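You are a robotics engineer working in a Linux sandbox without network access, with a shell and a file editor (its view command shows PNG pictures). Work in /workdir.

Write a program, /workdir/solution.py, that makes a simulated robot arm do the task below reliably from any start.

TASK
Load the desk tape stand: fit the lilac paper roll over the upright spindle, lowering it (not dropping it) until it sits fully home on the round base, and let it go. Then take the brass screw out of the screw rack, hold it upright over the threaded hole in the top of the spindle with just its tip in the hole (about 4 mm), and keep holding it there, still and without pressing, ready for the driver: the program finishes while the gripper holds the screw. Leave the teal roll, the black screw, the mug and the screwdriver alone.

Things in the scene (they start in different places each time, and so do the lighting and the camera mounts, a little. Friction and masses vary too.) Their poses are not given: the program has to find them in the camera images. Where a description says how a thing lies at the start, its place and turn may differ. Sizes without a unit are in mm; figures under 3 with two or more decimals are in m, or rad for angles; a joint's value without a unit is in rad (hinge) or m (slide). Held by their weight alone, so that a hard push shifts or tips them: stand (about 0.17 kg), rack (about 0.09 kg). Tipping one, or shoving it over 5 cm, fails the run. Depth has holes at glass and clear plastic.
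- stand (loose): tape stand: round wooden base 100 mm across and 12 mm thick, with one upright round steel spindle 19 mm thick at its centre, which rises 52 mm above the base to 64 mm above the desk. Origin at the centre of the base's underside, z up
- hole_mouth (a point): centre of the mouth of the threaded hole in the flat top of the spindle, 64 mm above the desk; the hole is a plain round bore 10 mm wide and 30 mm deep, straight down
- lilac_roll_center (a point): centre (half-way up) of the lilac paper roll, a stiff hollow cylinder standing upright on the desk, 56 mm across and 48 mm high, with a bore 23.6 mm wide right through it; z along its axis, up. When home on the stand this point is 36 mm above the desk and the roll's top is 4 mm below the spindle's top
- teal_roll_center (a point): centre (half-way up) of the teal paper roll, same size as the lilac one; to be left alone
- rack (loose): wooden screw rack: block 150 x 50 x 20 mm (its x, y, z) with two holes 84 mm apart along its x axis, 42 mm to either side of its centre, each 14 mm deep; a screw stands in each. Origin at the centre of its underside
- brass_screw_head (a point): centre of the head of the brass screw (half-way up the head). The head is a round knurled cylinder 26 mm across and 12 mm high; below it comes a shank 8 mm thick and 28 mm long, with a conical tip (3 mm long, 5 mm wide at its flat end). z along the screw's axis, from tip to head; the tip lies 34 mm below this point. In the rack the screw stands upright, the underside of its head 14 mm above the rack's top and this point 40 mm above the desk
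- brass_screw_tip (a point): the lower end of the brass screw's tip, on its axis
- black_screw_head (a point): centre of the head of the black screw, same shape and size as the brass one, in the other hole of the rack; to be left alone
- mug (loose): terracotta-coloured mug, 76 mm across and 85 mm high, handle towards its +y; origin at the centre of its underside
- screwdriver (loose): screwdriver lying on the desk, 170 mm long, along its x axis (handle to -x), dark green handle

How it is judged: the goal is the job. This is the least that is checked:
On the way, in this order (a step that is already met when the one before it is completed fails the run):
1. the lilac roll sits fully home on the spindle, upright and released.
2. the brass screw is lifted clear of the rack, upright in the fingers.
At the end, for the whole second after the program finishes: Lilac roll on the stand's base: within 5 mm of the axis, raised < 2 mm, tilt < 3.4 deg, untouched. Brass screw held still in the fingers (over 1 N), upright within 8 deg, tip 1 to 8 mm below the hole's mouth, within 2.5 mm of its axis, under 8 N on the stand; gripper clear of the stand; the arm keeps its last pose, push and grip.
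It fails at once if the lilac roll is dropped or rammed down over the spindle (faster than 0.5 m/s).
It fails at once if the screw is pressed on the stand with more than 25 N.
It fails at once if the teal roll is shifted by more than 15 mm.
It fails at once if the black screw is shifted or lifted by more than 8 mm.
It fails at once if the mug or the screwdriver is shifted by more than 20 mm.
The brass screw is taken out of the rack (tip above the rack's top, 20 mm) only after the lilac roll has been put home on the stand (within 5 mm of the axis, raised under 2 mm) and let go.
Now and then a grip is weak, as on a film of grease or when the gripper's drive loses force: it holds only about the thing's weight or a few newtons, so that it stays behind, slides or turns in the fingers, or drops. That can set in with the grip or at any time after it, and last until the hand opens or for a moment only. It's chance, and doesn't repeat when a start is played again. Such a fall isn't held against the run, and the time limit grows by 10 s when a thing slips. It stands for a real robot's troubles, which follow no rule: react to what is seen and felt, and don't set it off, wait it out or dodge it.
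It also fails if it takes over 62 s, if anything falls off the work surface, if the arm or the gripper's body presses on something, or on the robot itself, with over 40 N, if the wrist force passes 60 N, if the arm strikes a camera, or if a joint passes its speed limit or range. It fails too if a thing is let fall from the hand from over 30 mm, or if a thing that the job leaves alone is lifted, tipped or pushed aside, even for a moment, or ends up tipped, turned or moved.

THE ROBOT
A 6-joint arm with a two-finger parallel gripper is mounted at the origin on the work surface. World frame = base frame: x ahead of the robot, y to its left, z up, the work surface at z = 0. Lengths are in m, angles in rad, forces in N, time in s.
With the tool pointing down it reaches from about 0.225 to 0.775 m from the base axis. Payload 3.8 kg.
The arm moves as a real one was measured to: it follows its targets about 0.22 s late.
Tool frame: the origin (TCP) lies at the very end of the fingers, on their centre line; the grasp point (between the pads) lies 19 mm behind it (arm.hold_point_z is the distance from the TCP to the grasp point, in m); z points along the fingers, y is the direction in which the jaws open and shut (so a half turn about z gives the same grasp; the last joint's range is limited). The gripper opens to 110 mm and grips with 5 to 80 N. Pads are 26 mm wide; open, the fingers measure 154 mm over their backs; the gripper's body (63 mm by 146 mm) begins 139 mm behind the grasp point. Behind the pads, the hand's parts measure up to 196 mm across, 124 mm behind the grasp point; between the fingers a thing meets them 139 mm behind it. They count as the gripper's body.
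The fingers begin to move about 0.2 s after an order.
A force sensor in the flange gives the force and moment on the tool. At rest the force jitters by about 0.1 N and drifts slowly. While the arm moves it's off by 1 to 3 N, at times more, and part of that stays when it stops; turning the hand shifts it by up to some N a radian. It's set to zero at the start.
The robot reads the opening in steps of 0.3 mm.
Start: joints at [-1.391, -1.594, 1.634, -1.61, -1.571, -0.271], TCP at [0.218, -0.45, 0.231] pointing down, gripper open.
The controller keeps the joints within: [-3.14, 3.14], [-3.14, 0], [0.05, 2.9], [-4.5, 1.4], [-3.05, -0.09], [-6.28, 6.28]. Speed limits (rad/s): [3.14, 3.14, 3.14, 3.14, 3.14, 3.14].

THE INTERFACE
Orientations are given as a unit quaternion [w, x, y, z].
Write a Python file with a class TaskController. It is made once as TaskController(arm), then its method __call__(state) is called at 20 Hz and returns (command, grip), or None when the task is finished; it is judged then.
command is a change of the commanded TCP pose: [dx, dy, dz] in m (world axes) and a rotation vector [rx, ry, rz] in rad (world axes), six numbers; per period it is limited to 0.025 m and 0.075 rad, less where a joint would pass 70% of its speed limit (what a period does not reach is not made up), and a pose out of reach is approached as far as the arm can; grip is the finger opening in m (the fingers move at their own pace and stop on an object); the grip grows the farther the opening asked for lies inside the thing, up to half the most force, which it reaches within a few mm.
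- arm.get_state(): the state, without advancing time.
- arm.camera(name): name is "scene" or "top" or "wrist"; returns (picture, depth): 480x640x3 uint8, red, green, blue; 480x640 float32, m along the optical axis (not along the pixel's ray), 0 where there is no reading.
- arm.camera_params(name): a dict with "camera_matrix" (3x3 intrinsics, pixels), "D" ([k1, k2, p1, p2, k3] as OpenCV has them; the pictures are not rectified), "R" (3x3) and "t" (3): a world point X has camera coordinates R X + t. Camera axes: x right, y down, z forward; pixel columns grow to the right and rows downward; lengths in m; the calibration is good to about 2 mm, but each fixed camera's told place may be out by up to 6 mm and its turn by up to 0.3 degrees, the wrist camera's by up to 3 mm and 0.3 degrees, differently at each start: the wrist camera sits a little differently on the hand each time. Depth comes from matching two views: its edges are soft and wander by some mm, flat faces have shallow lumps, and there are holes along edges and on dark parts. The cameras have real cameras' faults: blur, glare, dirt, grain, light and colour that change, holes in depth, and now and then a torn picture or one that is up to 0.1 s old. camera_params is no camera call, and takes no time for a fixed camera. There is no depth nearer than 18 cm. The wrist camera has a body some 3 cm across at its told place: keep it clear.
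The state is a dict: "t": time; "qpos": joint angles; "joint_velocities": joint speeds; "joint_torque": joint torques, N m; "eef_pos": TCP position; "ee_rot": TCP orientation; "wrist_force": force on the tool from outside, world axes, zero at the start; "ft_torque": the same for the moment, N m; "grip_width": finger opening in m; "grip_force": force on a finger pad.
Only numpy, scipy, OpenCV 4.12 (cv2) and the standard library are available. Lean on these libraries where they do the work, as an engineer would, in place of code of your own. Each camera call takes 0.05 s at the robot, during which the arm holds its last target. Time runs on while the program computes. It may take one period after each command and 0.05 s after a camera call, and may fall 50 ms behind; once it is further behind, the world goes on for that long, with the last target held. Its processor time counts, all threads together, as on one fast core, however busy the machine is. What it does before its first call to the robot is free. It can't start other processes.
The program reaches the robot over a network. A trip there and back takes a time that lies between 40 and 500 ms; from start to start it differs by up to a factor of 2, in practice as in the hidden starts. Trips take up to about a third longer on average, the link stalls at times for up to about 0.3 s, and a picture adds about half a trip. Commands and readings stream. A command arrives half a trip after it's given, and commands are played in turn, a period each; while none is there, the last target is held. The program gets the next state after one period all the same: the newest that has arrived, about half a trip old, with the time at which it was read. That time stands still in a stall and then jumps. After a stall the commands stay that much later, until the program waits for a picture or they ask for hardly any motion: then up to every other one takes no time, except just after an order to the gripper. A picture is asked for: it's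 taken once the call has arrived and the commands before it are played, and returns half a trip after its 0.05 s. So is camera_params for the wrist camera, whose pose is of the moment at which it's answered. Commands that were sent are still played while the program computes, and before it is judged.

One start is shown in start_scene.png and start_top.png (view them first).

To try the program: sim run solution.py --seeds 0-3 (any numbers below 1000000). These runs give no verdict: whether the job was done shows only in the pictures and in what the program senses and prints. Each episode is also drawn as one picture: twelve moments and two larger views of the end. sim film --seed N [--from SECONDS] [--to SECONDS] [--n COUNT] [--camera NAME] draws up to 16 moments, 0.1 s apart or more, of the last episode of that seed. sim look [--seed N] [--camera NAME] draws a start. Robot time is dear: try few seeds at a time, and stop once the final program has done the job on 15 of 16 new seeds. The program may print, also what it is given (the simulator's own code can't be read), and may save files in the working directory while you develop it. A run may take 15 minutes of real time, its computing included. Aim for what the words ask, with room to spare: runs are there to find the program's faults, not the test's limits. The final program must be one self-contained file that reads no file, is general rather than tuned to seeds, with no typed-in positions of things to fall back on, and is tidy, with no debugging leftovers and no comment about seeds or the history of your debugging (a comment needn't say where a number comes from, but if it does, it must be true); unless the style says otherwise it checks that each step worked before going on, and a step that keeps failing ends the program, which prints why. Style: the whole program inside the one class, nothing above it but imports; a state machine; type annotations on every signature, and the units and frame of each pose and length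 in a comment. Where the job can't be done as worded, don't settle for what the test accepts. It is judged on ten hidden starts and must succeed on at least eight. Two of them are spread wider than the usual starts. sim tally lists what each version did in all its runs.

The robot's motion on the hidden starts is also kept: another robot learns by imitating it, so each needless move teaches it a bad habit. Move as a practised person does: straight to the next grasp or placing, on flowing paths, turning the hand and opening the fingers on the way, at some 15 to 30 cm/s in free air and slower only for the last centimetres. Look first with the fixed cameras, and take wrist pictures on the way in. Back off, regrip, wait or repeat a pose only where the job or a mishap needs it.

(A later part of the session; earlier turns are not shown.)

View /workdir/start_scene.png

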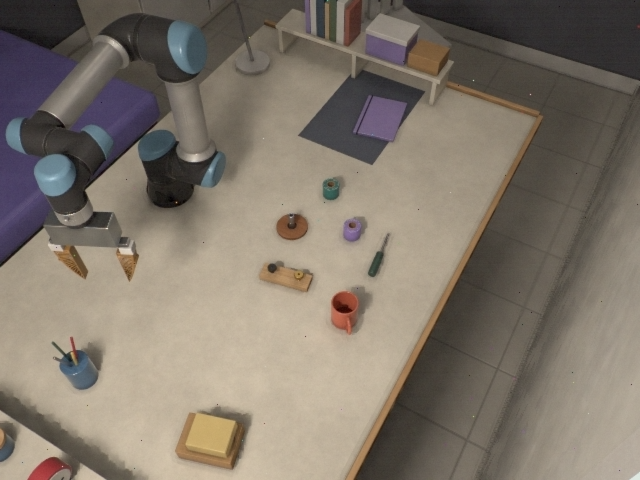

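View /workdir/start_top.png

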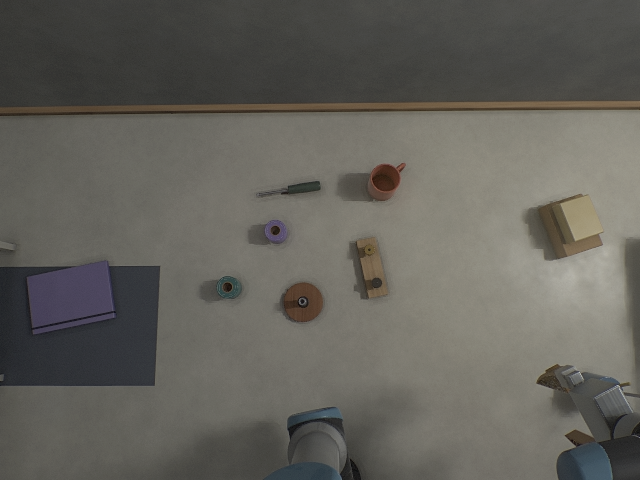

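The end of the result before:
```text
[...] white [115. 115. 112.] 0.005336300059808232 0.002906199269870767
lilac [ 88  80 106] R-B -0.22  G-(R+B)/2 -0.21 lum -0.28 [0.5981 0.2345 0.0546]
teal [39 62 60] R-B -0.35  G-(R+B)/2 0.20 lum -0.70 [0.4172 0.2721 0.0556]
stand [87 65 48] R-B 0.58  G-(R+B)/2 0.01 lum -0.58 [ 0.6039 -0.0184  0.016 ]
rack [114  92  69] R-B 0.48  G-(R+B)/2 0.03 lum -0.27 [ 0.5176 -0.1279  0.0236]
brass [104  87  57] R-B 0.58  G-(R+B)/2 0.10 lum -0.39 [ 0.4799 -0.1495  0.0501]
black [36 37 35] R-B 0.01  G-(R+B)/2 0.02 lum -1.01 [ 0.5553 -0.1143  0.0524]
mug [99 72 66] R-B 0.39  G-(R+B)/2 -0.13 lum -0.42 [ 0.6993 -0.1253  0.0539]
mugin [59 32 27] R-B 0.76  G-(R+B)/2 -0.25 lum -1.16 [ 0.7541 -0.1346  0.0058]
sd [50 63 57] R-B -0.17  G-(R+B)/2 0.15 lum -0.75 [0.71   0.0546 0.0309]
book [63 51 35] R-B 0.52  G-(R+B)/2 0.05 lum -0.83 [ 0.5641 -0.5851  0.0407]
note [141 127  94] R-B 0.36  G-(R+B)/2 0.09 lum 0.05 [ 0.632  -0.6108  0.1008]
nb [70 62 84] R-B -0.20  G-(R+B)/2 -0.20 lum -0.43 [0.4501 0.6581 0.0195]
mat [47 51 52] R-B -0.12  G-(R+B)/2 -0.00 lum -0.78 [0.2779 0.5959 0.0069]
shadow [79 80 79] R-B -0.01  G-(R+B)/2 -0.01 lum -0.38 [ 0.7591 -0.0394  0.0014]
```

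```bash
cd /workdir; cat > probe1.py <<'E'
import numpy as np, pickle, time, cv2
from scipy.spatial.transform import Rotation
class TaskController:
    def __init__(self, arm):
        self.arm=arm; self.g=self.run(); self.log=[]; self.pics=[]; self.pos=None; self.grip=.11
    def __call__(self, s):
        self.s=s
        if self.pos is None: self.pos=s['eef_pos'].copy()
        try: c=next(self.g)
        except StopIteration:
            pickle.dump((self.log,self.pics),open(f'data/p1_{time.time():.0f}.pk','wb')); return None
        self.pos=self.pos+c
        self.log.append((s,self.pos.copy(),self.grip))
        return np.r_[c,0,0,0],self.grip
    def view(self,n,tag=''):
        im,de=self.arm.camera(n); s=self.arm.get_state(); p=self.arm.camera_params(n)
        self.pics.append((tag,n,im,de,p,s))
        K,D=p['camera_matrix'],p['D']
        if np.any(D):
            m=cv2.initUndistortRectifyMap(K,D,None,K,(640,480),cv2.CV_32FC1)
            im=cv2.remap(im,*m,cv2.INTER_LINEAR);de=cv2.remap(de,*m,cv2.INTER_NEAREST)
        R=p['R'];c=-R.T@p['t']
        u,v=np.meshgrid(np.arange(640.),np.arange(480.))
        r=np.dstack([u,v,np.ones_like(u)])@(np.linalg.inv(K).T@R)
        X=c+r*de[...,None]
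        desk=(de>0)&(abs(X[...,2])<.012)&(X[...,0]>.2)&(X[...,0]<.85)&(abs(X[...,1])<.4)
        w=np.median(im[desk],0)
        L=np.log((cv2.GaussianBlur(im.astype(np.float32),(0,0),.7)+3)/(w+3))
        h=np.where(de>0,X[...,2]-np.median(X[desk][:,2]),np.nan)
        return dict(P=K@np.c_[R,p['t']],f=np.dstack([L[...,0]-L[...,2],L[...,1]-(L[...,0]+L[...,2])/2,L.mean(2),h]).astype(np.float32))
    def ortho(self,v,z,o,n,res):
        H=v['P']@np.array([[0,res,o[0]],[res,0,o[1]],[0,0,z],[0,0,1]])
        return cv2.split(cv2.warpPerspective(v['f'],H,(n[1],n[0]),flags=cv2.INTER_LINEAR|cv2.WARP_INVERSE_MAP))
    def ring(self,a,b,res):
        n=int(b/res)+1;y,x=np.mgrid[-n:n+1,-n:n+1]*res;r=np.hypot(x,y);k=((r>=a)&(r<=b)).astype(np.float32);return k/k.sum()
    def find(self,v,what,o,n,res):
        z={'roll':.048,'stand':.012,'head':.046}[what]
        w,g,l,h=self.ortho(v,z,o,n,res);F=lambda m,a,b:cv2.filter2D(m.astype(np.float32),-1,self.ring(a,b,res))
        if what=='roll':
            m=np.clip((-g-w*.5-.1)/.12,0,1)*~(abs(h-z)>.015); s=F(m,.013,.028)-F(m,.028,.04)
        if what=='stand':
            m=np.clip((w-.15)/.2,0,1)*~(abs(h-z)>.012); s=F(m,.02,.05)-F(m,.05,.062)
        if what=='head':
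            m=np.clip((w-.25)/.2,0,1)*(abs(h-z)<.008)*(g>0); s=F(m,0,.013)-F(abs(h-z)<.012,.016,.026)
        i=np.unravel_index(s.argmax(),s.shape);print(what,s.max(),np.array(o)+np.array(i)*res)
        return np.array(o)+np.array(i)*res
    def go(self,p,v=.2):
        a=self.pos.copy();n=max(6,int(np.linalg.norm(p-a)/v*1.5*20))
        for i in range(1,n+1):
            t=i/n; yield a+(p-a)*(3*t*t-2*t**3)-self.pos
    def wait(self,n):
        for i in range(n): yield np.zeros(3)
    def run(self):
        v=self.view('top')
        P={k:self.find(v,k,(.25,-.45),(240,360),.0025) for k in('roll','stand','head')}
        loc=lambda v,k:self.find(v,k,P[k]-.07,(280,280),.0005)
        yield from self.go(np.r_[P['roll'],.15]); yield from self.go(np.r_[P['roll'],.085]); self.grip=.085
        yield from self.wait(12)
        r=loc(self.view('wrist','rollhover'),'roll')
        yield from self.go(np.r_[r,.02],.1);yield from self.wait(8)
        for g in (.06,.056,.055,.054,.053,.05):
            self.grip=g; yield from self.wait(10); print(g,self.s['grip_width'],self.s['grip_force'])
        self.view('wrist','rollgrasp')
        for i in range(20):
            yield np.array([0,0,-.0001])
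            if self.s['wrist_force'][2]>12: break
        yield from self.go(np.r_[r,.095]); yield from self.go(np.r_[P['stand'],.095]); yield from self.wait(12)
        st=loc(self.view('wrist','standhover'),'stand')
        yield from self.go(np.r_[st+.04*np.array([-.436,.9]),.095]); yield from self.wait(12)
        self.view('wrist','standbefore')
        yield from self.go(np.r_[r,.095]); yield from self.go(np.r_[r,.02],.1); yield from self.wait(8)
        self.grip=.08; yield from self.wait(12)
        yield from self.go(np.r_[r,.095]); yield from self.go(np.r_[st,.095]); yield from self.go(np.r_[st,.032],.1); yield from self.wait(12)
        self.view('wrist','standlow')
        yield from self.go(np.r_[st,.095]); self.grip=.05; yield from self.go(np.r_[P['head'],.095]);yield from self.go(np.r_[P['head'],.065]); yield from self.wait(12)
        hd=loc(self.view('wrist','screwhover'),'head')
        yield from self.go(np.r_[hd,.027],.1); yield from self.wait(12)
        self.view('wrist','screwlow')
        self.grip=.023;yield from self.wait(20)
        self.view('wrist','screwgrasp');print(self.s)
        yield from self.go(np.r_[hd,.095]); yield from self.go(np.r_[st,.095]);yield from self.wait(12)
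        self.view('wrist','holehover');self.view('scene');self.view('top')
E
sim run probe1.py --seeds 2
```

```text
seed 2: ran (36.08 s, 1.23 s of it while the program computed)
  peaks (forces smoothed over 0.04 s; joint_speed as a share of its limit): {'wrist_N': 14.28, 'joint_speed': 0.16}
  printed:
    roll 0.8636503 [0.6025 0.255 ]
    stand 0.93457323 [0.6125 0.01  ]
    head 0.71910113 [ 0.48   -0.1425]
    roll 0.92678815 [0.5965 0.2565]
    0.06 0.06021 0.0
    0.056 0.05616 0.15380262928374577
    0.055 0.055080000000000004 1.4082767415675335
    0.054 0.05427 6.2203871458768845
    0.053 0.05346 16.205546087033866
    0.05 0.05265 39.999711165419285
    stand 0.5315876 [0.6075 0.0105]
    head 0.8700992 [ 0.475  -0.1435]
    {'t': 31.1833, 'qpos': array([-0.56688 , -1.450392,  2.035872, -2.156292, -1.570776,  0.55314 ]), 'joint_velocities': array([ 0.00118929, -0.00196635,  0.0005076 , -0.00057643,  0.00053983,
           -0.00010757]), 'joint_torque': array([-4.10315989e-02, -2.64631129e+01, -2.09301165e+01, -2.79739755e+00,
           -4.36585696e-02,  3.02742369e-03]), 'eef_pos': array([ 0.4749952 , -0.14351536,  0.02700563]), 'ee_rot': array([7.90623961e-06, 5.31194670e-01, 8.47249799e-01, 1.01093206e-05]), 'wrist_force': array([-0.18431944, -0.52838688,  0.15646975]), 'ft_torque': array([ 0.02862708, -0.04919677, -0.00404934]), 'grip_force': 12.249346169410273, 'grip_width': 0.02322}
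seed 2 drawn, picture: /workdir/pics/film_3_2.png
1 run
```

```bash
cd /workdir; cat > an2.py <<'E'
import pickle,glob,numpy as np,cv2
np.set_printoptions(precision=4,suppress=True,linewidth=150)
log,pics=pickle.load(open(sorted(glob.glob('data/p1_*'))[-1],'rb'))
T=[];D=[]
for tag,n,im,de,p,s in pics:
    if n!='wrist':continue
    c=cv2.resize(im[160:360,215:415,::-1],None,fx=2.4,fy=2.4,interpolation=cv2.INTER_CUBIC)
    c=np.clip(c*(130/np.percentile(c,70)),0,255).astype(np.uint8)
    cv2.putText(c,tag,(5,20),0,.7,(0,255,255),2);T.append(c)
    h=cv2.applyColorMap(np.clip((de-.18)/.15*255,0,255).astype(np.uint8),cv2.COLORMAP_TURBO);h[de==0]=0
    D.append(cv2.resize(h[160:360,215:415],None,fx=2.4,fy=2.4,interpolation=cv2.INTER_NEAREST))
print(len(T))
T=T[:7]+T[8:];D=D[:7]+D[8:]
cv2.imwrite('m.png',np.vstack([np.hstack(T[:4]),np.hstack(D[:4]),np.hstack(T[4:8]),np.hstack(D[4:8])]))
for i,(s,p,g) in enumerate(log):
    if 85<i<290: print(i,'%.3f'%s['t'],p*1e3,(s['eef_pos']-p)*1e3,s['wrist_force'],g,'%.4f %.1f'%(s['grip_width'],s['grip_force']))
E
python3 an2.py
```

View /workdir/m.png

View /workdir/pics/film_3_2.png

```text
9
86 4.733 [528.4584 119.2851 165.6082] [-28.2867 -53.192    6.3157] [ 1.3741 -0.7723  1.5923] 0.11 0.1099 0.0
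87 4.733 [532.2769 126.2841 164.8032] [-32.1051 -60.191    7.1206] [ 1.3741 -0.7723  1.5923] 0.11 0.1099 0.0
88 4.733 [536.0237 133.1519 164.0134] [-35.8519 -67.0588   7.9105] [ 1.3741 -0.7723  1.5923] 0.11 0.1099 0.0
89 4.925 [539.6963 139.8835 163.2392] [-25.1366 -46.9504   5.5059] [-0.453   0.0238 -0.5752] 0.11 0.1099 0.0
90 4.975 [543.2919 146.4742 162.4812] [-26.6905 -49.4826   5.734 ] [-0.4552 -0.2547 -1.3006] 0.11 0.1099 0.0
91 5.017 [546.8082 152.9193 161.74  ] [-28.8213 -53.2455   6.1354] [-0.7954 -0.3429 -0.9468] 0.11 0.1099 0.0
92 5.067 [550.2423 159.214  161.0161] [-30.2348 -55.8786   6.488 ] [-0.7743 -1.1955 -0.6814] 0.11 0.1099 0.0
93 5.125 [553.5918 165.3534 160.31  ] [-30.6967 -56.6971   6.614 ] [-0.2026 -2.0136 -0.5232] 0.11 0.1099 0.0
94 5.167 [556.854  171.3329 159.6223] [-31.5083 -58.3139   6.8523] [-0.7932 -1.3901 -0.6555] 0.11 0.1099 0.0
95 5.225 [560.0263 177.1476 158.9536] [-30.9481 -57.3548   6.7525] [-0.101  -0.6882 -0.8935] 0.11 0.1099 0.0
96 5.267 [563.1061 182.7927 158.3043] [-31.212  -57.9588   6.8485] [ 0.4153 -0.5055  0.16  ] 0.11 0.1099 0.0
97 5.325 [566.0908 188.2636 157.6752] [-30.1835 -56.0414   6.5833] [ 0.5709 -0.1022 -0.4921] 0.11 0.1099 0.0
98 5.367 [568.9779 193.5554 157.0666] [-30.116  -56.0337   6.6477] [-0.5508  0.5485 -0.8917] 0.11 0.1099 0.0
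99 5.425 [571.7646 198.6633 156.4791] [-28.8749 -53.7297   6.3456] [-0.5268  0.6916  0.0826] 0.11 0.1099 0.0
100 5.475 [574.4484 203.5826 155.9134] [-28.0917 -52.3386   6.1898] [ 0.1031 -0.9551 -0.3251] 0.11 0.1099 0.0
101 5.517 [577.0266 208.3084 155.3699] [-27.8542 -51.862    6.137 ] [-1.6726 -0.538   0.5495] 0.11 0.1099 0.0
102 5.567 [579.4968 212.8361 154.8491] [-27.0192 -50.2778   5.9392] [-0.8804  0.6288  0.2743] 0.11 0.1099 0.0
103 5.617 [581.8562 217.1608 154.3518] [-26.1316 -48.5724   5.7687] [-0.2028 -0.3703  0.4808] 0.11 0.1099 0.0
104 5.667 [584.1023 221.2778 153.8783] [-25.1668 -46.8703   5.5788] [ 0.3616 -0.916  -1.06  ] 0.11 0.1099 0.0
105 5.717 [586.2324 225.1823 153.4292] [-24.2065 -45.1078   5.3588] [ 0.7612 -1.0156  0.6443] 0.11 0.1099 0.0
106 5.767 [588.244  228.8694 153.0052] [-23.2448 -43.2366   5.1294] [ 0.2225 -1.3623  1.1189] 0.11 0.1099 0.0
107 5.825 [590.1345 232.3345 152.6067] [-21.7541 -40.5002   4.8095] [ 0.0636 -0.2897  0.0855] 0.11 0.1099 0.0
108 5.875 [591.9012 235.5728 152.2343] [-20.7695 -38.6108   4.5679] [ 0.3746 -1.6304  0.3517] 0.11 0.1099 0.0
109 5.917 [593.5415 238.5795 151.8885] [-20.1111 -37.446    4.4758] [-0.5846 -1.2743  0.1769] 0.11 0.1099 0.0
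110 5.975 [595.0529 241.3497 151.5699] [-18.6451 -34.6334   4.0963] [-0.4452  0.2999 -0.2859] 0.11 0.1099 0.0
111 6.017 [596.4326 243.8788 151.279 ] [-17.9316 -33.3858   3.9841] [-0.2778 -0.093  -0.3104] 0.11 0.1099 0.0
112 6.075 [597.6782 246.1619 151.0164] [-16.4311 -30.5584   3.6167] [-0.937  -0.2697  1.0758] 0.11 0.1099 0.0
113 6.117 [598.7871 248.1944 150.7827] [-15.6796 -29.1268   3.4375] [-0.3488 -0.4028 -0.1665] 0.11 0.1099 0.0
114 6.167 [599.7565 249.9713 150.5783] [-14.4951 -26.9362   3.1879] [-0.0666 -0.3711  0.335 ] 0.11 0.1099 0.0
115 6.217 [600.5839 251.4879 150.4039] [-13.2755 -24.6747   2.8785] [ 0.2798 -0.6453 -0.1288] 0.11 0.1099 0.0
116 6.267 [601.2668 252.7395 150.26  ] [-12.0517 -22.3643   2.6699] [ 0.3244 -1.9365 -0.0778] 0.11 0.1099 0.0
117 6.317 [601.8024 253.7213 150.1471] [-10.8043 -20.0453   2.3612] [ 0.0517 -0.5569 -0.0123] 0.11 0.1099 0.0
118 6.367 [602.1882 254.4285 150.0657] [ -9.5309 -17.6558   2.0757] [-0.1295  0.8039 -0.1542] 0.11 0.1099 0.0
119 6.417 [602.4216 254.8563 150.0165] [ -8.237  -15.2827   1.7711] [-0.122  -0.3502 -0.3061] 0.11 0.1099 0.0
120 6.467 [602.5 255.  150. ] [ -6.911  -12.7767   1.544 ] [-0.0294  0.3584  0.3023] 0.11 0.1099 0.0
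121 6.525 [602.5    255.     147.7709] [ -5.4217 -10.0696   3.4682] [ 0.2884 -1.0901 -0.5678] 0.11 0.1099 0.0
122 6.575 [602.5   255.    141.797] [-4.3074 -8.0179  9.1781] [ 0.3884 -0.6489 -1.0094] 0.11 0.1099 0.0
123 6.617 [602.5    255.     133.1481] [-3.5193 -6.4315 17.5948] [-0.4456 -1.0115 -0.5878] 0.11 0.1099 0.0
124 6.658 [602.5    255.     122.8944] [-2.7999 -5.1112 27.6896] [-0.5306 -0.7633 -0.3308] 0.11 0.1099 0.0
125 6.725 [602.5    255.     112.1056] [-1.7852 -3.3496 38.2609] [ 0.4145  0.4275 -0.5456] 0.11 0.1099 0.0
126 6.775 [602.5    255.     101.8519] [-1.2651 -2.2783 48.4372] [ 0.4101  0.1356 -0.3806] 0.11 0.1099 0.0
127 6.817 [602.5   255.     93.203] [-0.8571 -1.6617 56.8977] [1.0399 0.0501 0.528 ] 0.11 0.1099 0.0
128 6.875 [602.5    255.      87.2291] [-0.4516 -0.9956 61.9214] [ 0.4009 -0.5453  1.9323] 0.11 0.1099 0.0
129 6.925 [602.5 255.   85. ] [-0.1606 -0.6431 61.8435] [ 0.4719 -0.1336  2.2826] 0.11 0.1099 0.0
130 6.975 [602.5 255.   85. ] [ 0.0851 -0.3795 57.7581] [-0.4817 -0.8108  1.2222] 0.085 0.1099 0.0
131 7.017 [602.5 255.   85. ] [ 0.2326 -0.2127 52.9561] [ 0.7235 -0.2133  1.4385] 0.085 0.1099 0.0
132 7.075 [602.5 255.   85. ] [ 0.3869 -0.1015 44.4342] [0.5246 0.0621 0.4024] 0.085 0.1099 0.0
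133 7.125 [602.5 255.   85. ] [ 0.4206 -0.0395 36.0401] [1.6749 0.0729 0.8151] 0.085 0.1099 0.0
134 7.175 [602.5 255.   85. ] [ 0.3889  0.029  27.5242] [ 0.9055  0.0991 -0.1367] 0.085 0.1099 0.0
135 7.225 [602.5 255.   85. ] [ 0.2391  0.0115 19.7214] [ 0.0802 -0.0918 -0.7   ] 0.085 0.1099 0.0
136 7.267 [602.5 255.   85. ] [ 0.1218 -0.0314 14.3107] [-0.0741 -1.0389  0.5026] 0.085 0.1099 0.0
137 7.317 [602.5 255.   85. ] [-0.0168 -0.0429  9.4636] [-1.4557 -0.6574 -1.0371] 0.085 0.1099 0.0
138 7.367 [602.5 255.   85. ] [-0.0657 -0.0322  6.1738] [-0.4447  0.4051 -0.3409] 0.085 0.1099 0.0
139 7.425 [602.5 255.   85. ] [-0.0278 -0.0253  3.7342] [-0.1728 -0.7225 -0.3749] 0.085 0.1010 0.0
140 7.475 [602.5 255.   85. ] [-0.0206 -0.0473  2.4135] [-0.2226 -0.4842  0.0531] 0.085 0.0905 0.0
141 7.517 [602.5 255.   85. ] [-0.0303 -0.0466  1.6468] [ 0.1675 -0.0075 -0.34  ] 0.085 0.0872 0.0
142 7.567 [602.4519 255.012   84.4788] [ 0.0101 -0.0429  1.5742] [-0.2179 -0.1271  0.3329] 0.085 0.0859 0.0
143 8.017 [602.3146 255.0464  82.991 ] [ 0.1684 -0.033   2.0425] [-0.3187 -0.4008  0.144 ] 0.085 0.0851 0.0
144 8.083 [602.0985 255.1004  80.6502] [ 0.3781 -0.1409  4.3683] [-0.2656 -0.097   0.1861] 0.085 0.0851 0.0
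145 8.133 [601.8142 255.1715  77.5703] [ 0.6723 -0.2059  7.3749] [-0.1928 -0.2701  0.2676] 0.085 0.0851 0.0
146 8.175 [601.4722 255.257   73.865 ] [ 1.0367 -0.275  10.9651] [-0.1802 -0.5918  0.2335] 0.085 0.0851 0.0
147 8.233 [601.0829 255.3543  69.6479] [ 1.3758 -0.3149 14.4478] [-0.2342 -0.1818  0.6501] 0.085 0.0851 0.0
148 8.275 [600.6569 255.4608  65.0328] [ 1.7475 -0.4012 18.1351] [-0.386  -0.5771  0.4822] 0.085 0.0851 0.0
149 8.325 [600.2046 255.5738  60.1334] [ 2.0559 -0.504  21.3529] [ 0.0452 -0.1079  0.4498] 0.085 0.0851 0.0
150 8.383 [599.7366 255.6908  55.0634] [ 2.2493 -0.5419 23.6022] [ 0.1049 -0.3339  0.9133] 0.085 0.0851 0.0
151 8.425 [599.2634 255.8092  49.9366] [ 2.543  -0.6174 26.328 ] [ 1.0427 -0.942   0.7125] 0.085 0.0851 0.0
152 8.483 [598.7954 255.9262  44.8666] [ 2.6714 -0.5833 27.3514] [ 1.0705 -0.9184  0.5164] 0.085 0.0851 0.0
153 8.525 [598.3431 256.0392  39.9672] [ 2.8325 -0.7028 28.9546] [ 0.8641 -0.6836  0.3338] 0.085 0.0851 0.0
154 8.575 [597.9171 256.1457  35.3521] [ 2.8479 -0.6638 29.2754] [ 0.3366 -0.861  -0.8509] 0.085 0.0851 0.0
155 8.633 [597.5278 256.243   31.135 ] [ 2.7538 -0.6688 28.119 ] [ 0.4935 -0.9316 -0.0803] 0.085 0.0851 0.0
156 8.675 [597.1858 256.3285  27.4297] [ 2.6987 -0.6144 27.8697] [0.5551 0.4924 0.6055] 0.085 0.0851 0.0
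157 8.733 [596.9015 256.3996  24.3498] [ 2.4769 -0.5831 25.3451] [ 1.485  -0.656  -1.4714] 0.085 0.0851 0.0
158 8.783 [596.6854 256.4536  22.009 ] [ 2.2366 -0.5084 22.9388] [ 0.1031 -0.7281 -0.238 ] 0.085 0.0851 0.0
159 8.825 [596.5481 256.488   20.5212] [ 2.0218 -0.4528 20.6537] [-0.0193 -0.8936  0.0413] 0.085 0.0851 0.0
160 8.883 [596.5 256.5  20. ] [ 1.5595 -0.3922 16.2167] [-0.1183 -0.1702 -0.1489] 0.085 0.0851 0.0
161 8.933 [596.5 256.5  20. ] [ 1.2122 -0.3303 12.4296] [ 0.1075  0.1546 -0.5234] 0.085 0.0851 0.0
162 8.983 [596.5 256.5  20. ] [ 0.8429 -0.2371  9.1213] [-0.19   -0.3972  0.12  ] 0.085 0.0851 0.0
163 9.025 [596.5 256.5  20. ] [ 0.6312 -0.185   6.8153] [-0.7103 -0.8914 -0.3356] 0.085 0.0851 0.0
164 9.075 [596.5 256.5  20. ] [ 0.386  -0.1372  4.6114] [-0.4575 -0.3166  0.0378] 0.085 0.0851 0.0
165 9.125 [596.5 256.5  20. ] [ 0.2226 -0.0999  3.0323] [ 0.3967 -0.7479 -0.2199] 0.085 0.0851 0.0
166 9.175 [596.5 256.5  20. ] [ 0.1054 -0.0888  1.9779] [ 0.1495 -0.3751 -0.3903] 0.085 0.0851 0.0
167 9.233 [596.5 256.5  20. ] [ 0.0939 -0.0947  1.1963] [ 0.0937 -0.3581 -0.0822] 0.085 0.0851 0.0
168 9.275 [596.5 256.5  20. ] [ 0.0193 -0.0577  0.8101] [ 0.4544 -0.6193 -0.2901] 0.085 0.0851 0.0
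169 9.333 [596.5 256.5  20. ] [ 0.0243 -0.0464  0.502 ] [-0.0557 -0.5318 -0.104 ] 0.06 0.0851 0.0
170 9.383 [596.5 256.5  20. ] [-0.014  -0.0391  0.2979] [-0.3489 -0.6252  0.3164] 0.06 0.0851 0.0
171 9.425 [596.5 256.5  20. ] [ 0.0053 -0.0305  0.2505] [-0.0703 -0.3682  0.3492] 0.06 0.0851 0.0
172 9.483 [596.5 256.5  20. ] [-0.0076 -0.0044  0.178 ] [-0.3207 -0.2206  0.2515] 0.06 0.0851 0.0
173 9.533 [596.5 256.5  20. ] [ 0.0013 -0.0349  0.1068] [ 0.0219 -0.6165  0.5161] 0.06 0.0851 0.0
174 9.583 [596.5 256.5  20. ] [-0.0135 -0.0349  0.0789] [ 0.1493 -0.4713  0.2232] 0.06 0.0851 0.0
175 9.617 [596.5 256.5  20. ] [-0.008  -0.0207  0.0345] [-0.1086 -0.4411  0.0978] 0.06 0.0802 0.0
176 9.617 [596.5 256.5  20. ] [-0.008  -0.0207  0.0345] [-0.1086 -0.4411  0.0978] 0.06 0.0802 0.0
177 9.617 [596.5 256.5  20. ] [-0.008  -0.0207  0.0345] [-0.1086 -0.4411  0.0978] 0.06 0.0802 0.0
178 9.775 [596.5 256.5  20. ] [-0.0118 -0.0065 -0.0106] [ 0.0666 -0.5063  0.2325] 0.06 0.0607 0.0
179 9.833 [596.5 256.5  20. ] [-0.0212  0.0203  0.0244] [-0.039  -0.6103  0.4365] 0.056 0.0602 0.0
180 9.883 [596.5 256.5  20. ] [ 0.0098 -0.0421  0.0421] [ 0.035  -0.268   0.2728] 0.056 0.0602 0.0
181 9.925 [596.5 256.5  20. ] [-0.0034 -0.0048  0.0275] [-0.1028 -0.4404  0.3414] 0.056 0.0599 0.0
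182 9.983 [596.5 256.5  20. ] [-0.0127 -0.018   0.0232] [-0.3339 -0.379   0.2994] 0.056 0.0599 0.0
183 10.025 [596.5 256.5  20. ] [-0.0314 -0.0223  0.0359] [-0.1382 -0.1363  0.3878] 0.056 0.0599 0.0
184 10.083 [596.5 256.5  20. ] [-0.0011 -0.0127  0.0135] [ 0.0468 -0.4509  0.628 ] 0.056 0.0599 0.0
185 10.125 [596.5 256.5  20. ] [ 0.0014 -0.0402  0.0367] [-0.1278 -0.6342  0.63  ] 0.056 0.0599 0.0
186 10.175 [596.5 256.5  20. ] [-0.0134  0.013   0.048 ] [-0.0594 -0.0912  0.3624] 0.056 0.0589 0.0
187 10.233 [596.5 256.5  20. ] [-0.0351 -0.0267  0.02  ] [-0.3164 -0.5602  0.2391] 0.056 0.0570 0.0
188 10.275 [596.5 256.5  20. ] [ 0.0232 -0.0258  0.021 ] [ 0.3438 -0.18   -0.0475] 0.056 0.0564 0.2
189 10.333 [596.5 256.5  20. ] [ 0.011  -0.0013  0.0351] [ 0.0421 -0.1331  0.283 ] 0.055 0.0562 0.2
190 10.383 [596.5 256.5  20. ] [ 0.0152 -0.004   0.0321] [0.0661 0.2826 0.507 ] 0.055 0.0562 0.2
191 10.425 [596.5 256.5  20. ] [0.003  0.0024 0.0285] [ 0.0582 -0.2061  0.2283] 0.055 0.0559 0.2
192 10.483 [596.5 256.5  20. ] [ 0.0344 -0.0038  0.0692] [ 0.1696 -0.4082  0.0684] 0.055 0.0559 0.2
193 10.533 [596.5 256.5  20. ] [0.0068 0.0092 0.0176] [ 0.0779 -0.3693  0.186 ] 0.055 0.0559 0.2
194 10.575 [596.5 256.5  20. ] [0.0462 0.0016 0.0665] [ 0.5153 -0.282   0.1726] 0.055 0.0559 0.2
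195 10.625 [596.5 256.5  20. ] [0.027  0.0211 0.0494] [ 0.3106 -0.1574  0.3937] 0.055 0.0559 0.2
196 10.683 [596.5 256.5  20. ] [0.0337 0.0074 0.0563] [-0.228  -0.3953 -0.0352] 0.055 0.0556 0.1
197 10.733 [596.5 256.5  20. ] [ 0.0289 -0.0204  0.0621] [ 0.0301 -0.0961  0.2059] 0.055 0.0554 0.9
198 10.775 [596.5 256.5  20. ] [ 0.002  -0.0395  0.0044] [ 0.1171 -0.0844  0.2714] 0.055 0.0551 1.2
199 10.825 [596.5 256.5  20. ] [-0.0068 -0.0121 -0.0214] [ 0.2522 -0.2163  0.0975] 0.054 0.0551 1.4
200 10.875 [596.5 256.5  20. ] [-0.0101  0.0214  0.0536] [-0.0137 -0.5618  0.1322] 0.054 0.0551 1.5
201 10.925 [596.5 256.5  20. ] [ 0.011  -0.0019  0.0247] [ 0.2414 -0.5856  0.3372] 0.054 0.0551 1.5
202 10.975 [596.5 256.5  20. ] [-0.0022  0.008   0.0039] [ 0.4009 -0.4744  0.3815] 0.054 0.0551 1.5
203 11.025 [596.5 256.5  20. ] [0.0238 0.0055 0.0569] [ 0.2344 -0.2398  0.4431] 0.054 0.0551 1.5
204 11.075 [596.5 256.5  20. ] [-0.0028  0.0007  0.0202] [ 0.3356 -0.3249  0.2159] 0.054 0.0551 1.5
205 11.125 [596.5 256.5  20. ] [-0.0064  0.0036  0.0197] [ 0.264  -0.4747  0.2679] 0.054 0.0551 1.5
206 11.183 [596.5 256.5  20. ] [ 0.004  -0.0272  0.0027] [ 0.2434 -0.4946  0.2144] 0.054 0.0545 3.2
207 11.217 [596.5 256.5  20. ] [ 0.013  -0.032   0.0391] [-0.0496 -0.0359  0.1623] 0.054 0.0543 4.8
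208 11.283 [596.5 256.5  20. ] [-0.0029 -0.0232 -0.0037] [ 0.0146 -0.1797  0.4075] 0.054 0.0543 6.0
209 11.333 [596.5 256.5  20. ] [ 0.0111 -0.0144  0.0028] [ 0.0536 -0.0066 -0.0282] 0.053 0.0543 6.2
210 11.375 [596.5 256.5  20. ] [-0.0191 -0.0157  0.0043] [-0.0001 -0.3507  0.1166] 0.053 0.0543 6.3
211 11.433 [596.5 256.5  20. ] [ 0.0165 -0.0169  0.0678] [0.0384 0.0691 0.2534] 0.053 0.0543 6.3
212 11.483 [596.5 256.5  20. ] [ 0.0184 -0.0159  0.0644] [ 0.2374 -0.3055  0.1957] 0.053 0.0543 6.3
213 11.525 [596.5 256.5  20. ] [0.0231 0.0119 0.0869] [ 0.0143 -0.3063  0.1554] 0.053 0.0543 6.3
214 11.583 [596.5 256.5  20. ] [-0.008  -0.0057  0.0121] [ 0.4652 -0.6016 -0.1027] 0.053 0.0543 6.3
215 11.633 [596.5 256.5  20. ] [ 0.0241 -0.0059  0.034 ] [-0.1143 -0.4057  0.0799] 0.053 0.0543 6.3
216 11.683 [596.5 256.5  20. ] [ 0.0194 -0.0116  0.0328] [ 0.0702 -0.6858 -0.0027] 0.053 0.0537 9.7
217 11.725 [596.5 256.5  20. ] [ 0.0182 -0.0315  0.041 ] [ 0.1852 -0.6246  0.477 ] 0.053 0.0535 13.9
218 11.775 [596.5 256.5  20. ] [ 0.0089 -0.0214  0.011 ] [-0.0026 -0.1665  0.2802] 0.053 0.0535 15.8
219 11.825 [596.5 256.5  20. ] [-0.0011 -0.0079  0.0384] [-0.0319 -0.5199  0.309 ] 0.05 0.0535 16.2
220 11.875 [596.5 256.5  20. ] [-0.0264 -0.001   0.0036] [ 0.3238 -0.328   0.3527] 0.05 0.0535 16.3
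221 11.933 [596.5 256.5  20. ] [-0.0301  0.0018  0.0031] [ 0.3185 -0.2862  0.1525] 0.05 0.0535 16.3
222 11.975 [596.5 256.5  20. ] [-0.0401 -0.0301 -0.0043] [ 0.4192 -0.5077  0.3094] 0.05 0.0535 16.3
223 12.025 [596.5 256.5  20. ] [0.006  0.0205 0.0439] [ 0.1029 -0.3953  0.1718] 0.05 0.0535 16.3
224 12.075 [596.5 256.5  20. ] [-0.0135  0.0093  0.0367] [-0.008  -0.5271 -0.0117] 0.05 0.0535 16.3
225 12.125 [596.5 256.5  20. ] [-0.0474  0.0217 -0.017 ] [ 0.1412 -0.5613  0.3505] 0.05 0.0535 16.3
226 12.167 [596.5 256.5  20. ] [-0.0004 -0.0125  0.028 ] [ 0.0909 -0.0509  0.0016] 0.05 0.0529 30.3
227 12.233 [596.5 256.5  20. ] [ 0.0108 -0.0222  0.0267] [ 0.1934 -0.5741  0.4153] 0.05 0.0527 40.0
228 12.275 [596.5 256.5  20. ] [ 0.0123 -0.0213  0.0445] [-0.0864 -0.5639  0.291 ] 0.05 0.0527 40.0
229 12.333 [596.5 256.5  19.9] [-0.0053 -0.0291  0.1284] [ 0.1818 -0.4426 -0.0182] 0.05 0.0527 40.0
230 12.717 [596.5 256.5  19.8] [-0.0064 -0.0167  0.218 ] [ 0.0315 -0.3365  0.2828] 0.05 0.0527 40.0
231 12.767 [596.5 256.5  19.7] [0.0094 0.0103 0.3678] [ 0.1071 -0.3598  0.2624] 0.05 0.0527 40.0
232 12.817 [596.5 256.5  19.6] [-0.0168  0.0098  0.4136] [-0.1348 -0.5801  0.4218] 0.05 0.0527 40.0
233 12.875 [596.5 256.5  19.5] [-0.0136 -0.0224  0.4696] [-0.3367 -0.67    1.1192] 0.05 0.0527 40.0
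234 12.925 [596.5 256.5  19.4] [ 0.0435 -0.0115  0.6368] [-0.7526 -0.6397  2.1076] 0.05 0.0527 40.0
235 12.967 [596.5 256.5  19.3] [ 0.0478 -0.0506  0.7167] [-1.0001 -0.8594  2.9524] 0.05 0.0527 40.0
236 13.025 [596.5 256.5  19.2] [0.0541 0.0062 0.7533] [-1.6087 -0.9567  4.3027] 0.05 0.0527 40.0
237 13.075 [596.5 256.5  19.1] [0.0536 0.0025 0.8741] [-2.0221 -1.3853  5.3822] 0.05 0.0527 40.0
238 13.125 [596.5 256.5  19. ] [ 0.0182 -0.0094  0.9178] [-2.6511 -0.9501  6.2607] 0.05 0.0527 40.0
239 13.167 [596.5 256.5  18.9] [ 0.0625 -0.0321  0.971 ] [-2.567  -1.1961  6.9201] 0.05 0.0527 40.0
240 13.225 [596.5 256.5  18.8] [0.1288 0.0051 1.1289] [-3.0747 -1.2335  7.8564] 0.05 0.0527 40.0
241 13.267 [596.5 256.5  18.7] [ 0.1387 -0.021   1.1834] [-3.3351 -1.2257  8.5714] 0.05 0.0527 40.0
242 13.325 [596.5 256.5  18.6] [0.1701 0.0373 1.2444] [-3.7499 -1.6188  9.9341] 0.05 0.0527 40.0
243 13.367 [596.5 256.5  18.5] [0.1506 0.0161 1.3208] [-4.2299 -1.5117 10.7786] 0.05 0.0527 40.0
244 13.425 [596.5    256.5     20.2817] [ 0.1876  0.0427 -0.4649] [-4.526  -1.8137 12.0947] 0.05 0.0527 40.0
245 13.475 [596.5    256.5     25.1672] [ 0.2436  0.0175 -5.3863] [-4.6241 -1.8222 12.8709] 0.05 0.0527 40.0
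246 13.525 [596.5    256.5     32.4666] [  0.2548   0.0437 -12.6796] [-5.1562 -1.937  14.207 ] 0.05 0.0527 40.0
247 13.575 [596.5    256.5     41.4902] [  0.2664   0.034  -21.6337] [-3.8551 -1.5865 10.3905] 0.05 0.0527 40.0
248 13.617 [596.5    256.5     51.5485] [  0.1623   0.034  -31.4635] [ 0.7915 -0.5189 -0.3107] 0.05 0.0527 40.0
249 13.667 [596.5    256.5     61.9515] [ -0.2063  -0.0939 -40.9559] [ 0.2207 -0.6789 -2.0899] 0.05 0.0527 40.0
250 13.725 [596.5    256.5     72.0098] [ -0.3078  -0.0659 -47.4442] [-0.606  -0.5146 -3.0849] 0.05 0.0527 40.0
251 13.775 [596.5    256.5     81.0334] [ -0.2629  -0.0766 -51.4911] [ 0.627  -0.0071 -1.9584] 0.05 0.0527 40.0
252 13.817 [596.5    256.5     88.3328] [ -0.1809  -0.1002 -53.44  ] [ 0.0945 -0.8834 -2.2357] 0.05 0.0527 40.0
253 13.867 [596.5    256.5     93.2183] [ -0.0657  -0.0436 -50.7193] [-0.2562 -0.5581 -3.2029] 0.05 0.0527 40.0
254 13.917 [596.5 256.5  95. ] [  0.1191  -0.0274 -44.0391] [ 0.6723  0.2235 -0.9747] 0.05 0.0527 40.0
255 13.975 [596.5344 255.9696  95.    ] [  0.2827   0.5984 -33.8107] [-0.0101  0.2458 -0.4331] 0.05 0.0527 40.0
256 14.017 [596.6352 254.4172  95.    ] [  0.2652   2.143  -26.8294] [-0.6174 -1.4709 -0.9453] 0.05 0.0527 40.0
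257 14.067 [596.7985 251.9012  95.    ] [  0.1696   4.6876 -19.2318] [ 1.0452 -0.4964  0.1276] 0.05 0.0527 40.0
258 14.125 [597.0206 248.4801  95.    ] [ -0.0025   8.0151 -12.2803] [ 0.6856 -0.0151 -0.3382] 0.05 0.0527 40.0
259 14.167 [597.2976 244.2122  95.    ] [-0.3019 12.1056 -8.6619] [ 1.5293 -0.1512  0.5398] 0.05 0.0527 40.0
260 14.217 [597.6258 239.156   95.    ] [-0.7337 16.642  -5.6633] [-0.3874  0.3943 -1.0005] 0.05 0.0527 40.0
261 14.275 [598.0014 233.3698  95.    ] [-1.1687 21.1618 -3.3956] [-0.3185  0.3537 -1.3474] 0.05 0.0527 40.0
262 14.325 [598.4205 226.912   95.    ] [-1.57   25.7604 -2.2052] [ 0.519   1.2446 -1.4793] 0.05 0.0527 40.0
263 14.367 [598.8795 219.8411  95.    ] [-1.9164 30.6814 -1.5319] [ 0.596   0.3319 -1.1651] 0.05 0.0527 40.0
264 14.417 [599.3745 212.2154  95.    ] [-2.2454 35.0887 -1.0438] [ 0.6774  0.5542 -1.1606] 0.05 0.0527 40.0
265 14.467 [599.9017 204.0933  95.    ] [-2.5733 39.1941 -0.7399] [-0.5919  0.4187 -1.0494] 0.05 0.0527 40.0
266 14.525 [600.4573 195.5332  95.    ] [-2.7091 42.1516 -0.4279] [-1.1772  0.429  -1.7917] 0.05 0.0527 40.0
267 14.575 [601.0375 186.5935  95.    ] [-2.8935 45.5445 -0.2674] [-0.937   1.2712 -0.6185] 0.05 0.0527 40.0
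268 14.625 [601.6386 177.3327  95.    ] [-3.0532 48.573  -0.1724] [-0.4133  0.9913 -0.4317] 0.05 0.0527 40.0
269 14.667 [602.2568 167.8091  95.    ] [-3.2793 52.4367 -0.1598] [0.7118 1.8175 0.3294] 0.05 0.0527 40.0
270 14.725 [602.8882 158.081   95.    ] [-3.3193 53.6337 -0.0825] [-0.1595  0.7812 -0.2684] 0.05 0.0527 40.0
271 14.775 [603.5292 148.207   95.    ] [-3.4468 55.6685 -0.1235] [-0.7942  1.1299 -0.1011] 0.05 0.0527 40.0
272 14.817 [604.1758 138.2454  95.    ] [-3.5905 58.7111 -0.076 ] [-0.7685  0.2781 -1.4705] 0.05 0.0527 40.0
273 14.875 [604.8242 128.2546  95.    ] [-3.5069 58.5796 -0.0519] [ 0.0105  0.1953 -1.4168] 0.05 0.0527 40.0
274 14.917 [605.4708 118.293   95.    ] [-3.6578 61.0205 -0.0839] [-1.8198  0.4105 -0.8457] 0.05 0.0527 40.0
275 14.967 [606.1118 108.419   95.    ] [-3.6664 61.653  -0.0431] [-1.7779 -0.5743  0.1491] 0.05 0.0527 40.0
276 15.017 [606.7432  98.6909  95.    ] [-3.6582 61.8685 -0.0736] [-0.9974 -0.7611 -0.4447] 0.05 0.0527 40.0
277 15.075 [607.3614  89.1673  95.    ] [-3.4615 60.1319 -0.0252] [ 0.073 -0.25  -0.636] 0.05 0.0527 40.0
278 15.125 [607.9625  79.9065  95.    ] [-3.4773 59.6668 -0.0483] [-0.1562  0.7643  0.3467] 0.05 0.0527 40.0
279 15.167 [608.5427  70.9668  95.    ] [-3.4983 60.4131 -0.0519] [-0.8675  0.9194 -1.441 ] 0.05 0.0527 40.0
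280 15.217 [609.0983  62.4067  95.    ] [-3.4159 59.1908 -0.0642] [ 0.7933  1.3756 -2.2816] 0.05 0.0527 40.0
281 15.258 [609.6255  54.2846  95.    ] [-3.393  59.198  -0.0233] [-1.8701  0.9505 -1.4899] 0.05 0.0527 40.0
282 15.308 [610.1205  46.6589  95.    ] [-3.2213 57.2339  0.0266] [-0.5764 -0.0116  0.4171] 0.05 0.0527 40.0
283 15.367 [610.5795  39.588   95.    ] [-3.023  53.2845 -0.0246] [-0.5478  1.2745  0.0234] 0.05 0.0527 40.0
284 15.425 [610.9986  33.1302  95.    ] [-2.7681 49.0621 -0.036 ] [ 0.4643  0.2196 -0.6704] 0.05 0.0527 40.0
285 15.475 [611.3742  27.344   95.    ] [-2.6089 46.0291 -0.0332] [-1.2284 -1.0335  0.4695] 0.05 0.0527 40.0
286 15.517 [611.7024  22.2878  95.    ] [-2.512  44.0546 -0.071 ] [-0.3554 -0.6975 -0.7474] 0.05 0.0527 40.0
287 15.567 [611.9794  18.0199  95.    ] [-2.3032 40.2209 -0.0856] [-0.3963  0.554   0.0146] 0.05 0.0527 40.0
288 15.625 [612.2015  14.5988  95.    ] [-1.9964 34.7872 -0.1044] [ 0.1759 -0.7696 -0.2434] 0.05 0.0527 40.0
289 15.675 [612.3648  12.0828  95.    ] [-1.7216 30.3246 -0.0713] [ 0.9454  0.813  -1.0488] 0.05 0.0527 40.0
```

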